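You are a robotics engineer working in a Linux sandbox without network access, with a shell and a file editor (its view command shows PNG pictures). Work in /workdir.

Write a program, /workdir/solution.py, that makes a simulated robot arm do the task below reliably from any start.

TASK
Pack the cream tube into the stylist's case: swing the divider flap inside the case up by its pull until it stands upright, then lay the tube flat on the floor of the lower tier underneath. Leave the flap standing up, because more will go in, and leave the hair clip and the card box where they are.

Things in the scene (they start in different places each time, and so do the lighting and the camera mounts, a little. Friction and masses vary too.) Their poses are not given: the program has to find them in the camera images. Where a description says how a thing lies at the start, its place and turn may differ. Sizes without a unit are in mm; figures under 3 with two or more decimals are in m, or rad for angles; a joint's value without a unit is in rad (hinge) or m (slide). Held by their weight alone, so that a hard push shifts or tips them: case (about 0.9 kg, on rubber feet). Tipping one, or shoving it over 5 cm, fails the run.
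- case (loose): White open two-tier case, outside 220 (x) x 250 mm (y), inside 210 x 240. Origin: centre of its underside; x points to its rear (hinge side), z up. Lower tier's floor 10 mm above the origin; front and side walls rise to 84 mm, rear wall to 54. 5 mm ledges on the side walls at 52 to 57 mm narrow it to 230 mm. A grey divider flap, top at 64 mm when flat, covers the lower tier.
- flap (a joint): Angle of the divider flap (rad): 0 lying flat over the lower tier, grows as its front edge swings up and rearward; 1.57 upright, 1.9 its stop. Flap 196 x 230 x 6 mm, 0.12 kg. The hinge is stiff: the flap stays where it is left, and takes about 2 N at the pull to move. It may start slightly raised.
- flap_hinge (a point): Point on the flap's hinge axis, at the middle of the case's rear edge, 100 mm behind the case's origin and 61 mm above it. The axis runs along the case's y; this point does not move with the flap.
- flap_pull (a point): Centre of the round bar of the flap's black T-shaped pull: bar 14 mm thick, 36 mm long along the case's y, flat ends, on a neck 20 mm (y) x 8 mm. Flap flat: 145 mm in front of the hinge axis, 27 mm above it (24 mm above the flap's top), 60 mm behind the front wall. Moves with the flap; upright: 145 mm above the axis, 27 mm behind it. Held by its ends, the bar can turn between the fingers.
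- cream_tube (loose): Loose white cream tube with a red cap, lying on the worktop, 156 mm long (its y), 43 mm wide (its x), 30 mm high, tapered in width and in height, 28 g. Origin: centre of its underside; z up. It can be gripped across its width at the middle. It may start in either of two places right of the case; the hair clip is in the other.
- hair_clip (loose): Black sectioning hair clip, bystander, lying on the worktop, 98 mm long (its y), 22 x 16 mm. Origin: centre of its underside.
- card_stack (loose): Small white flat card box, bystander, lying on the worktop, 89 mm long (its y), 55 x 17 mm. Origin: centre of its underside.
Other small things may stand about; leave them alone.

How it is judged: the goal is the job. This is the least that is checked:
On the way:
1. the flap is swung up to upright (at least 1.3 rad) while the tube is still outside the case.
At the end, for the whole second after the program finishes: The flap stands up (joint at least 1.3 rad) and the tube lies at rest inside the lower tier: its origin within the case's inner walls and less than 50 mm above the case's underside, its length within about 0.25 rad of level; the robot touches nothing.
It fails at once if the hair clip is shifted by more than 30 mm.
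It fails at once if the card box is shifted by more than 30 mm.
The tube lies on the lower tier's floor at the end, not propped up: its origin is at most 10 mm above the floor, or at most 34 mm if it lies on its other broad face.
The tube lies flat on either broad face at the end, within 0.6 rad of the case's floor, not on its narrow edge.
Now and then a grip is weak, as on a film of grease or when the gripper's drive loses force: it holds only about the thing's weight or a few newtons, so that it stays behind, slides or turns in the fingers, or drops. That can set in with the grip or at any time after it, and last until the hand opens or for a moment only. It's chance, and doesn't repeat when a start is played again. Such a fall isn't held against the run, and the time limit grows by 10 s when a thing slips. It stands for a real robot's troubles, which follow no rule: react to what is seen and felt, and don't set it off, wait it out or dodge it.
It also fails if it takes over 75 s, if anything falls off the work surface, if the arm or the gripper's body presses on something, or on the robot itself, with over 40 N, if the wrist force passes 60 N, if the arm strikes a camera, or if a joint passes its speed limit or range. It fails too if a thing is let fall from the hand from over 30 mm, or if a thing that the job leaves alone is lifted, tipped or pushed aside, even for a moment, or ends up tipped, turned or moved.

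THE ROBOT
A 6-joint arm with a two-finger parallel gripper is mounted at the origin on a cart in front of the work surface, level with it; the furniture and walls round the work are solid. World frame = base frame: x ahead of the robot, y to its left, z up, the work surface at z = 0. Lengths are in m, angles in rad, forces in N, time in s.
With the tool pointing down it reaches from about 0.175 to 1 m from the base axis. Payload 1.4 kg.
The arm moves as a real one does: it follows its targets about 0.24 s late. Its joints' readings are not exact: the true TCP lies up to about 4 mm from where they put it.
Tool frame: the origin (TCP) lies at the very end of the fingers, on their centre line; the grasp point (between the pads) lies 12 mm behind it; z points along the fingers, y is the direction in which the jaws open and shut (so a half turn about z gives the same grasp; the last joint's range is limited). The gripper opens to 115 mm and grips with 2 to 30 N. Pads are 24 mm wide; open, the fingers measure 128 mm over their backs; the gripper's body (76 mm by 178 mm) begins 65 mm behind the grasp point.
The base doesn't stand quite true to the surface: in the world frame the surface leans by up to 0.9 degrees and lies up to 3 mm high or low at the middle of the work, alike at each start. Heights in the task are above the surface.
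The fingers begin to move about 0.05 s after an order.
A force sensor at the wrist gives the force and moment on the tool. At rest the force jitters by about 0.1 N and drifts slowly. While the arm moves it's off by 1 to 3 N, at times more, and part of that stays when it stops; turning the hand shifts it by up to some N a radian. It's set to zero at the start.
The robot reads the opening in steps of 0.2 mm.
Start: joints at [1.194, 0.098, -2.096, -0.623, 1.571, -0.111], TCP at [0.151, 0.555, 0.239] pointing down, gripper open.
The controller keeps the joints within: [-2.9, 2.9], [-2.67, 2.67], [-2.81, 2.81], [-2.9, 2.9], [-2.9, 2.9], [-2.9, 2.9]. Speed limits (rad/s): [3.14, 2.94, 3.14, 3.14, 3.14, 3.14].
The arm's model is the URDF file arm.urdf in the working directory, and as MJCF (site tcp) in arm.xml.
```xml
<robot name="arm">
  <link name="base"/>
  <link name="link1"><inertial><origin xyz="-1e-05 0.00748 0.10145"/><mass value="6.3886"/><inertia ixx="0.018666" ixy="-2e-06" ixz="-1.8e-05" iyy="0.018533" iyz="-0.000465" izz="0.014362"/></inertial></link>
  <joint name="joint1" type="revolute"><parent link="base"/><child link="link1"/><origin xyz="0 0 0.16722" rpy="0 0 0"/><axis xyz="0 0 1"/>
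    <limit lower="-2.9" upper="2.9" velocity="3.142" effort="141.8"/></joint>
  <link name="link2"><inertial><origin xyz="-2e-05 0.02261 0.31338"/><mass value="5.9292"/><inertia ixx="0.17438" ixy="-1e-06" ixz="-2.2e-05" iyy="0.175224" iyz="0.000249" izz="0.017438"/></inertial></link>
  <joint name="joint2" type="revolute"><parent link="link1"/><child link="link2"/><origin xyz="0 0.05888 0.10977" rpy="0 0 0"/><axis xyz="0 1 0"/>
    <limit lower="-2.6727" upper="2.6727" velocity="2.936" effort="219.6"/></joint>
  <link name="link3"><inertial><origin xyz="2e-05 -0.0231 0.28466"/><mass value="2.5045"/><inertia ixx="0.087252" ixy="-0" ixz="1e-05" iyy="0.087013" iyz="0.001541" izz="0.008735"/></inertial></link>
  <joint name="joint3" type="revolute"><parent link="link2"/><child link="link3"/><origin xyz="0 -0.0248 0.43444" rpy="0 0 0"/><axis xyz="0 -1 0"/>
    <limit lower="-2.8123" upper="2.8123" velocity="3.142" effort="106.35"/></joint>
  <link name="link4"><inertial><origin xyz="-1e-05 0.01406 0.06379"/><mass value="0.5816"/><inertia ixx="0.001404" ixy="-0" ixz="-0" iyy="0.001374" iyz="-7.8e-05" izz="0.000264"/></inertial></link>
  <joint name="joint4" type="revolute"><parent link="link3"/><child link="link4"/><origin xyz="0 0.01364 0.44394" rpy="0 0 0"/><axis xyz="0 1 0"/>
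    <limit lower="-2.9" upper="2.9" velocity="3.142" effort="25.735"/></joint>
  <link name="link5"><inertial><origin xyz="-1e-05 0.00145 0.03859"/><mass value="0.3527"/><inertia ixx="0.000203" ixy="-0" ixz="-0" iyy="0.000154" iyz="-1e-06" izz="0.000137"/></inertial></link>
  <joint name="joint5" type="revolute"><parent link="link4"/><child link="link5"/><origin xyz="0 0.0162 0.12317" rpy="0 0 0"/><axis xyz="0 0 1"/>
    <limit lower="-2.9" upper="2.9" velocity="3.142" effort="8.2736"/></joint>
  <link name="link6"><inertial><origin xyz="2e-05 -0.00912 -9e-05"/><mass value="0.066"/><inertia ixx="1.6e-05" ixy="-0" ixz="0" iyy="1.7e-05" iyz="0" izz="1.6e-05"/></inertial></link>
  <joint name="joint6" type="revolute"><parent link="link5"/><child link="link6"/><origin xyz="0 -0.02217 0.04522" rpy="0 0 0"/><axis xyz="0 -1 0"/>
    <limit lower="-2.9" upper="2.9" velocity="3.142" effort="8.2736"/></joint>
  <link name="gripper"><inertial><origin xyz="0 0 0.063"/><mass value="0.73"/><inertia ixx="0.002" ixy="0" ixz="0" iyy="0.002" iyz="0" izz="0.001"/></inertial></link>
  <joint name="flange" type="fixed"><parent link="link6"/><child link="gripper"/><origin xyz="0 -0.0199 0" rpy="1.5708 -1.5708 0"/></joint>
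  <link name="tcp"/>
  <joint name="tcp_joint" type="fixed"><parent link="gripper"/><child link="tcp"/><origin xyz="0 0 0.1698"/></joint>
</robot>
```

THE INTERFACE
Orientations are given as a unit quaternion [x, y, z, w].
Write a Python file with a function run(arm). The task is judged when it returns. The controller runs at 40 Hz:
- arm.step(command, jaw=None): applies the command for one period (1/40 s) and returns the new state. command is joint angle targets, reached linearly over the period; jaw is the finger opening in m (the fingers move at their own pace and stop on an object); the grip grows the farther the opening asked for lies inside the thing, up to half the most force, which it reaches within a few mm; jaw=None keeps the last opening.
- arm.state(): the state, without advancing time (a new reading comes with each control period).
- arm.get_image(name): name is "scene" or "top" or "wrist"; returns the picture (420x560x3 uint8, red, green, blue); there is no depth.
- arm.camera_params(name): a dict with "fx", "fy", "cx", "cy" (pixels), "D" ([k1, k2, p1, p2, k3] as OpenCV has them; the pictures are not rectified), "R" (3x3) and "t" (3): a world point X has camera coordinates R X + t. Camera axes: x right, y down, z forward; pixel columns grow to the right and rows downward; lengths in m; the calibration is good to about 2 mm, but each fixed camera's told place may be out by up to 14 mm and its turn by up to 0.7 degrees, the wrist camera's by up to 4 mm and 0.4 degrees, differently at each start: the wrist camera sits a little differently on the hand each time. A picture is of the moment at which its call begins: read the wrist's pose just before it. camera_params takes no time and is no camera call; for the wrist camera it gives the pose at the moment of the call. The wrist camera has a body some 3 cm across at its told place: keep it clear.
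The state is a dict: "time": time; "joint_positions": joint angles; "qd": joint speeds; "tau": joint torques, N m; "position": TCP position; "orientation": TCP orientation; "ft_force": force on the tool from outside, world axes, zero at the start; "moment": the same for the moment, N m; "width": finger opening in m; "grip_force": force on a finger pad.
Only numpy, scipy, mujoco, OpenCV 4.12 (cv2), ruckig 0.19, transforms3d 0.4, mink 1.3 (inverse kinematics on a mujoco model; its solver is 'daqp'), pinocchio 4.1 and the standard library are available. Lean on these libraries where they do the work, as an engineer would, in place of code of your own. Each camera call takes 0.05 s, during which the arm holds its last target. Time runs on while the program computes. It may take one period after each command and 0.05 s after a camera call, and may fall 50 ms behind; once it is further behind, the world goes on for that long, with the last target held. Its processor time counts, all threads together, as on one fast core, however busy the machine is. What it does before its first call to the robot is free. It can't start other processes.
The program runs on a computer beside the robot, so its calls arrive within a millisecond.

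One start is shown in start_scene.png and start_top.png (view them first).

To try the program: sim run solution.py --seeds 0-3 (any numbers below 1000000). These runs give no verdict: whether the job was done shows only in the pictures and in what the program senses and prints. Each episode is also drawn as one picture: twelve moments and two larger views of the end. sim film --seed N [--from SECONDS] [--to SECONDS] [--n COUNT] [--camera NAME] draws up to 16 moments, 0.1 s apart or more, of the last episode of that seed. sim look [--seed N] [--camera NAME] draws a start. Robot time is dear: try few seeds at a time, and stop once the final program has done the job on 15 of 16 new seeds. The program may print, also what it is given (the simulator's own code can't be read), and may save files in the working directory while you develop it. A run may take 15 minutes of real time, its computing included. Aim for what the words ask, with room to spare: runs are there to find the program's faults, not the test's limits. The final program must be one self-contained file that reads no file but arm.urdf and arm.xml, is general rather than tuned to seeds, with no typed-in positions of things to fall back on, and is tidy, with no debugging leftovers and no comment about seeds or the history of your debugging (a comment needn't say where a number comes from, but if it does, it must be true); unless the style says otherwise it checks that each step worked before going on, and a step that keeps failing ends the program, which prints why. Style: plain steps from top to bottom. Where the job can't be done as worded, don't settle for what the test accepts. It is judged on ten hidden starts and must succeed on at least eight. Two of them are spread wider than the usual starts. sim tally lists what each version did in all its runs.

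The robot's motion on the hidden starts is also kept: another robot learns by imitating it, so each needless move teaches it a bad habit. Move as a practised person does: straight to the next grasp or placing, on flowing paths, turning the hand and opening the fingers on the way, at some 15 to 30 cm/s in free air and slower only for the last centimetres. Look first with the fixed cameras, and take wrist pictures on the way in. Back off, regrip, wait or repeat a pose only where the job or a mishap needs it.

View /workdir/start_scene.png

View /workdir/start_top.png

```bash
cd /workdir; ls -la; cat arm.xml; sim --help; sim run --help; sim look --help; nproc
```

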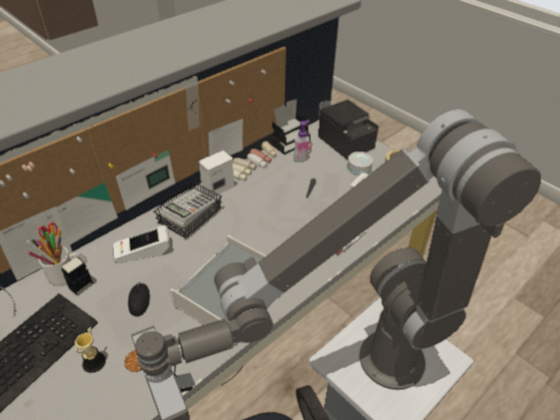

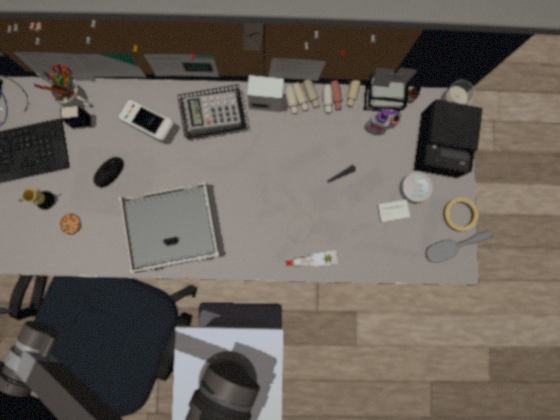

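```text
total 708
drwxr-xr-x  3 agent agent   4096 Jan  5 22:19 .
drwxr-xr-x 23 root  root    4096 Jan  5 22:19 ..
-rw-r--r--  1 agent agent   3050 Jan  1  1970 arm.urdf
-rw-r--r--  1 agent agent   2087 Jan  1  1970 arm.xml
drwxr-xr-x  2 agent agent   4096 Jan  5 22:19 pics
-rw-r--r--  1 agent agent 340843 Jan  1  1970 start_scene.png
-rw-r--r--  1 agent agent 359099 Jan  1  1970 start_top.png
<mujoco model="arm">
  <compiler angle="radian" eulerseq="XYZ"/>
  <worldbody>
    <body name="link1" pos="0 0 0.16722" euler="0 0 0">
      <joint name="joint1" axis="0 0 1" range="-2.9 2.9" armature="4.1"/>
      <inertial pos="-1e-05 0.00748 0.10145" mass="6.3886" fullinertia="0.018666 0.018533 0.014362 -2e-06 -1.8e-05 -0.000465"/>
      <body name="link2" pos="0 0.05888 0.10977" euler="0 0 0">
        <joint name="joint2" axis="0 1 0" range="-2.6727 2.6727" armature="10.9"/>
        <inertial pos="-2e-05 0.02261 0.31338" mass="5.9292" fullinertia="0.17438 0.175224 0.017438 -1e-06 -2.2e-05 0.000249"/>
        <body name="link3" pos="0 -0.0248 0.43444" euler="0 0 0">
          <joint name="joint3" axis="0 -1 0" range="-2.8123 2.8123" armature="3.72"/>
          <inertial pos="2e-05 -0.0231 0.28466" mass="2.5045" fullinertia="0.087252 0.087013 0.008735 -0 1e-05 0.001541"/>
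          <body name="link4" pos="0 0.01364 0.44394" euler="0 0 0">
            <joint name="joint4" axis="0 1 0" range="-2.9 2.9" armature="0.237"/>
            <inertial pos="-1e-05 0.01406 0.06379" mass="0.5816" fullinertia="0.001404 0.001374 0.000264 -0 -0 -7.8e-05"/>
            <body name="link5" pos="0 0.0162 0.12317" euler="0 0 0">
              <joint name="joint5" axis="0 0 1" range="-2.9 2.9" armature="0.0234"/>
              <inertial pos="-1e-05 0.00145 0.03859" mass="0.3527" fullinertia="0.000203 0.000154 0.000137 -0 -0 -1e-06"/>
              <body name="link6" pos="0 -0.02217 0.04522" euler="0 0 0">
                <joint name="joint6" axis="0 -1 0" range="-2.9 2.9" armature="0.0195"/>
                <inertial pos="2e-05 -0.00912 -9e-05" mass="0.066" fullinertia="1.6e-05 1.7e-05 1.6e-05 -0 0 0"/>
                <body name="gripper" pos="0 -0.0199 0" euler="1.5708 -1.5708 0">
                  <inertial pos="0 0 0.063" mass="0.73" diaginertia="0.002 0.002 0.001"/>
                  <site name="tcp" pos="0 0 0.1698"/>
                </body>
              </body>
            </body>
          </body>
        </body>
      </body>
    </body>
  </worldbody>
</mujoco>usage: sim [-h] {run,look,film,tally} ...

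positional arguments:
  {run,look,film,tally}

options:
  -h, --help            show this help message and exit
usage: sim run [-h] [--seeds SEEDS] [--film] program

positional arguments:
  program

options:
  -h, --help     show this help message and exit
  --seeds SEEDS
  --film
usage: sim look [-h] [--seed SEED] [--camera CAMERA]

options:
  -h, --help       show this help message and exit
  --seed SEED
  --camera CAMERA
4
```

```bash
cd /workdir; mkdir -p d; cat > probe.py <<'E'
import numpy as np, cv2, pickle, time, os
def run(arm):
    o={}
    for n in ("top","scene","wrist"):
        o[n]=(arm.camera_params(n),arm.get_image(n))
    o['s']=arm.state()
    k=int(abs(o['top'][0]['t'][0])*1e7)%100000
    pickle.dump(o,open(f"d/start_{k}.pkl","wb"))
    print(k)
    for n in ("top","scene","wrist"):
        p=o[n][0]; R=np.array(p['R']); print(n,{k:p[k] for k in ('fx','fy','cx','cy','D')},-R.T@p['t'],R.round(3).tolist())
    print(o['s'])
E
time sim run probe.py --seeds 0-5; ls d pics; sim look --seed 1 --camera wrist; sim tally
```

```text
seed 0: ran (1.45 s)
  peaks (forces smoothed over 0.04 s; joint_speed as a share of its limit): {'wrist_N': 0.01, 'joint_speed': 0.0}
  printed:
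    83759
    top {'fx': 470.37625762536584, 'fy': 470.37625762536584, 'cx': 272.6924753495318, 'cy': 200.8779531358652, 'D': array([-0.0454859,  0.       ,  0.       ,  0.       ,  0.       ])} [ 0.36452301 -0.07276674  1.40046425] [[-0.003, -1.0, 0.012], [-0.99, 0.001, -0.14], [0.14, -0.012, -0.99]]
    scene {'fx': 504.4519680345943, 'fy': 504.4519680345943, 'cx': 279.3181073536577, 'cy': 208.84646048623918, 'D': array([-0.00892433,  0.        ,  0.        ,  0.        ,  0.        ])} [-0.29142322  0.70901289  1.17133158] [[-0.731, -0.682, -0.014], [-0.461, 0.508, -0.728], [0.503, -0.525, -0.686]]
    wrist {'fx': 421.314580624212, 'fy': 421.314580624212, 'cx': 278.41640873943373, 'cy': 208.27502277579802, 'D': array([-0.08782862,  0.        ,  0.        ,  0.        ,  0.        ])} [0.1626714  0.62385924 0.3878943 ] [[0.965, -0.263, -0.001], [-0.253, -0.93, 0.268], [-0.071, -0.258, -0.963]]
    {'time': 0.15, 'joint_positions': array([ 1.19360152,  0.09791774, -2.09716466, -0.62241556,  1.57079878,
           -0.11140055]), 'qd': array([-7.35004687e-04, -3.00879904e-04, -5.63080105e-05, -5.60119507e-04,
           -8.14315020e-04, -2.46382867e-04]), 'tau': array([ 2.10655346e-03, -2.08514051e+01,  1.41720118e+01, -2.27951935e+00,
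            5.34362346e-03,  5.11846950e-03]), 'position': array([0.1507584 , 0.55409478, 0.23767339]), 'orientation': array([ 7.94567370e-01,  6.07175279e-01, -8.02282970e-04,  4.80680997e-04]), 'ft_force': array([-0.00931454,  0.05797005, -0.04303823]), 'moment': array([-1.88493157e-05,  5.95286123e-03, -6.75454100e-03]), 'grip_force': 0.0, 'width': 0.115107}
seed 1: ran (1.45 s)
  peaks (forces smoothed over 0.04 s; joint_speed as a share of its limit): {'wrist_N': 0.01, 'joint_speed': 0.0}
  printed:
    72602
    top {'fx': 470.37625762536584, 'fy': 470.37625762536584, 'cx': 272.6924753495318, 'cy': 200.8779531358652, 'D': array([-0.0454859,  0.       ,  0.       ,  0.       ,  0.       ])} [ 0.354405   -0.0805512   1.38970998] [[-0.019, -1.0, 0.01], [-0.993, 0.018, -0.117], [0.116, -0.012, -0.993]]
    scene {'fx': 504.4519680345943, 'fy': 504.4519680345943, 'cx': 279.3181073536577, 'cy': 208.84646048623918, 'D': array([-0.00892433,  0.        ,  0.        ,  0.        ,  0.        ])} [-0.27179121  0.72968075  1.16612095] [[-0.699, -0.715, -0.0], [-0.487, 0.476, -0.732], [0.524, -0.512, -0.681]]
    wrist {'fx': 421.314580624212, 'fy': 421.314580624212, 'cx': 278.41640873943373, 'cy': 208.27502277579802, 'D': array([-0.08782862,  0.        ,  0.        ,  0.        ,  0.        ])} [0.16267336 0.62385836 0.38788854] [[0.965, -0.263, -0.001], [-0.253, -0.93, 0.268], [-0.071, -0.258, -0.963]]
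    {'time': 0.15, 'joint_positions': array([ 1.19359881,  0.09791522, -2.09716418, -0.62241695,  1.57079971,
           -0.11139952]), 'qd': array([-4.02304432e-04,  2.68972335e-05,  7.54109286e-04, -1.70412772e-03,
           -7.61259976e-04, -1.46494410e-04]), 'tau': array([ 7.58719472e-03, -2.08433719e+01,  1.41799673e+01, -2.27742253e+00,
            3.52440140e-03, -5.07704546e-03]), 'position': array([0.15075994, 0.55409502, 0.23767532]), 'orientation': array([ 7.94568508e-01,  6.07173793e-01, -8.00633891e-04,  4.79148649e-04]), 'ft_force': array([ 0.04382742,  0.00469218, -0.00528168]), 'moment': array([-0.00152414, -0.00461125,  0.00892102]), 'grip_force': 0.0, 'width': 0.115107}
seed 2: ran (1.45 s)
  peaks (forces smoothed over 0.04 s; joint_speed as a share of its limit): {'wrist_N': 0.01, 'joint_speed': 0.0}
  printed:
    30099
    top {'fx': 470.37625762536584, 'fy': 470.37625762536584, 'cx': 272.6924753495318, 'cy': 200.8779531358652, 'D': array([-0.0454859,  0.       ,  0.       ,  0.       ,  0.       ])} [ 0.34769014 -0.09150266  1.42763445] [[-0.03, -1.0, 0.001], [-0.99, 0.03, -0.14], [0.14, -0.006, -0.99]]
    scene {'fx': 504.4519680345943, 'fy': 504.4519680345943, 'cx': 279.3181073536577, 'cy': 208.84646048623918, 'D': array([-0.00892433,  0.        ,  0.        ,  0.        ,  0.        ])} [-0.29865175  0.71516537  1.17192723] [[-0.705, -0.71, 0.004], [-0.488, 0.481, -0.728], [0.515, -0.515, -0.685]]
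    wrist {'fx': 421.314580624212, 'fy': 421.314580624212, 'cx': 278.41640873943373, 'cy': 208.27502277579802, 'D': array([-0.08782862,  0.        ,  0.        ,  0.        ,  0.        ])} [0.16268225 0.62386363 0.38788405] [[0.965, -0.263, -0.001], [-0.253, -0.93, 0.268], [-0.071, -0.258, -0.963]]
    {'time': 0.15, 'joint_positions': array([ 1.19360187,  0.097916  , -2.09716265, -0.62241846,  1.57080082,
           -0.11140099]), 'qd': array([ 1.49183467e-03,  1.02733616e-04, -5.58035609e-04,  5.72470306e-05,
           -6.12559090e-05,  2.14995617e-04]), 'tau': array([-5.61652477e-03, -2.08443259e+01,  1.41641421e+01, -2.27922541e+00,
            3.99339116e-03,  9.94821545e-05]), 'position': array([0.1507584 , 0.55409651, 0.23767593]), 'orientation': array([ 7.94567133e-01,  6.07175594e-01, -7.99955890e-04,  4.78095579e-04]), 'ft_force': array([-0.02758114, -0.00204392,  0.006978  ]), 'moment': array([-0.00275464, -0.0110786 ,  0.00520344]), 'grip_force': 0.0, 'width': 0.115107}
seed 3: ran (1.45 s)
  peaks (forces smoothed over 0.04 s; joint_speed as a share of its limit): {'wrist_N': 0.01, 'joint_speed': 0.0}
  printed:
    24388
    top {'fx': 470.37625762536584, 'fy': 470.37625762536584, 'cx': 272.6924753495318, 'cy': 200.8779531358652, 'D': array([-0.0454859,  0.       ,  0.       ,  0.       ,  0.       ])} [ 0.36200956 -0.09150208  1.42086327] [[-0.012, -1.0, 0.011], [-0.992, 0.011, -0.124], [0.124, -0.012, -0.992]]
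    scene {'fx': 504.4519680345943, 'fy': 504.4519680345943, 'cx': 279.3181073536577, 'cy': 208.84646048623918, 'D': array([-0.00892433,  0.        ,  0.        ,  0.        ,  0.        ])} [-0.28649569  0.72869852  1.17662802] [[-0.689, -0.725, 0.026], [-0.505, 0.454, -0.734], [0.521, -0.519, -0.678]]
    wrist {'fx': 421.314580624212, 'fy': 421.314580624212, 'cx': 278.41640873943373, 'cy': 208.27502277579802, 'D': array([-0.08782862,  0.        ,  0.        ,  0.        ,  0.        ])} [0.1626748  0.62386031 0.38789042] [[0.965, -0.263, -0.001], [-0.253, -0.93, 0.268], [-0.071, -0.258, -0.963]]
    {'time': 0.15, 'joint_positions': array([ 1.19360228,  0.09792106, -2.09716366, -0.62241895,  1.5708    ,
           -0.11140288]), 'qd': array([-4.50930662e-04, -4.40601939e-04,  3.96317605e-05, -8.45381236e-04,
           -1.41514823e-04,  2.54493356e-04]), 'tau': array([ 9.41542987e-03, -2.08410276e+01,  1.41809552e+01, -2.27902961e+00,
           -4.43103773e-04,  7.19044989e-04]), 'position': array([0.15075812, 0.55409597, 0.23767259]), 'orientation': array([ 7.94566432e-01,  6.07176507e-01, -8.02135548e-04,  4.79878983e-04]), 'ft_force': array([ 0.0087849 , -0.02499157, -0.0537291 ]), 'moment': array([-0.00099759, -0.00037895, -0.00903261]), 'grip_force': 0.0, 'width': 0.115107}
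seed 4: ran (1.45 s)
  peaks (forces smoothed over 0.04 s; joint_speed as a share of its limit): {'wrist_N': 0.01, 'joint_speed': 0.0}
  printed:
    87734
    top {'fx': 470.37625762536584, 'fy': 470.37625762536584, 'cx': 272.6924753495318, 'cy': 200.8779531358652, 'D': array([-0.0454859,  0.       ,  0.       ,  0.       ,  0.       ])} [ 0.35823563 -0.08357849  1.3828427 ] [[-0.038, -0.999, 0.014], [-0.989, 0.036, -0.143], [0.142, -0.019, -0.99]]
    scene {'fx': 504.4519680345943, 'fy': 504.4519680345943, 'cx': 279.3181073536577, 'cy': 208.84646048623918, 'D': array([-0.00892433,  0.        ,  0.        ,  0.        ,  0.        ])} [-0.28086233  0.73727586  1.19485538] [[-0.705, -0.709, 0.016], [-0.495, 0.475, -0.728], [0.508, -0.521, -0.686]]
    wrist {'fx': 421.314580624212, 'fy': 421.314580624212, 'cx': 278.41640873943373, 'cy': 208.27502277579802, 'D': array([-0.08782862,  0.        ,  0.        ,  0.        ,  0.        ])} [0.16267113 0.62385636 0.38788802] [[0.965, -0.263, -0.001], [-0.253, -0.93, 0.268], [-0.071, -0.258, -0.963]]
    {'time': 0.15, 'joint_positions': array([ 1.19359983,  0.09791715, -2.09716191, -0.62241369,  1.57079824,
           -0.11140305]), 'qd': array([-0.00034346, -0.00036497,  0.00090794, -0.00071873,  0.00022443,
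           -0.00041073]), 'tau': array([-7.64967727e-05, -2.08336198e+01,  1.41742168e+01, -2.27872845e+00,
           -6.56052372e-03, -6.48981965e-03]), 'position': array([0.15075978, 0.55409534, 0.23767486]), 'orientation': array([ 7.94567123e-01,  6.07175603e-01, -8.01512296e-04,  4.80533228e-04]), 'ft_force': array([ 0.04397295, -0.00742531,  0.06757453]), 'moment': array([-0.00260055, -0.00125405,  0.00454108]), 'grip_force': 0.0, 'width': 0.115107}
seed 5: ran (1.45 s)
  peaks (forces smoothed over 0.04 s; joint_speed as a share of its limit): {'wrist_N': 0.01, 'joint_speed': 0.0}
  printed:
    26604
    top {'fx': 470.37625762536584, 'fy': 470.37625762536584, 'cx': 272.6924753495318, 'cy': 200.8779531358652, 'D': array([-0.0454859,  0.       ,  0.       ,  0.       ,  0.       ])} [ 0.33516813 -0.08450245  1.41521301] [[-0.025, -1.0, 0.012], [-0.988, 0.023, -0.15], [0.149, -0.015, -0.989]]
    scene {'fx': 504.4519680345943, 'fy': 504.4519680345943, 'cx': 279.3181073536577, 'cy': 208.84646048623918, 'D': array([-0.00892433,  0.        ,  0.        ,  0.        ,  0.        ])} [-0.2807029   0.74170617  1.16892564] [[-0.701, -0.713, 0.003], [-0.475, 0.464, -0.748], [0.532, -0.526, -0.664]]
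    wrist {'fx': 421.314580624212, 'fy': 421.314580624212, 'cx': 278.41640873943373, 'cy': 208.27502277579802, 'D': array([-0.08782862,  0.        ,  0.        ,  0.        ,  0.        ])} [0.16268124 0.62386431 0.3878876 ] [[0.965, -0.263, -0.001], [-0.253, -0.93, 0.268], [-0.071, -0.258, -0.963]]
    {'time': 0.15, 'joint_positions': array([ 1.19360076,  0.09791906, -2.09716516, -0.62241646,  1.57080343,
           -0.11139942]), 'qd': array([ 0.00011531, -0.00042447,  0.00091658, -0.00156511, -0.0003082 ,
            0.00045018]), 'tau': array([-4.76229055e-03, -2.08491444e+01,  1.41765864e+01, -2.27578421e+00,
            1.08361166e-02, -4.29408415e-03]), 'position': array([0.15075787, 0.55409494, 0.23767252]), 'orientation': array([ 7.94567944e-01,  6.07174527e-01, -8.03871777e-04,  4.78924879e-04]), 'ft_force': array([-0.05814701, -0.08007235,  0.04136192]), 'moment': array([-0.00402531, -0.00626231, -0.00079133]), 'grip_force': 0.0, 'width': 0.115107}
6 run
d:
start_24388.pkl
start_26604.pkl
start_30099.pkl
start_72602.pkl
start_83759.pkl
start_87734.pkl

pics:
picture: /workdir/pics/look_1.png
version 1, probe.py: 6 runs, on seeds 0-5; peak wrist force 0 N, highest fall 0 mm, largest shift of a thing to be left alone 0 mm
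The program as it stands hasn't run.

real	0m7.962s
user	0m0.024s
sys	0m0.003s
```

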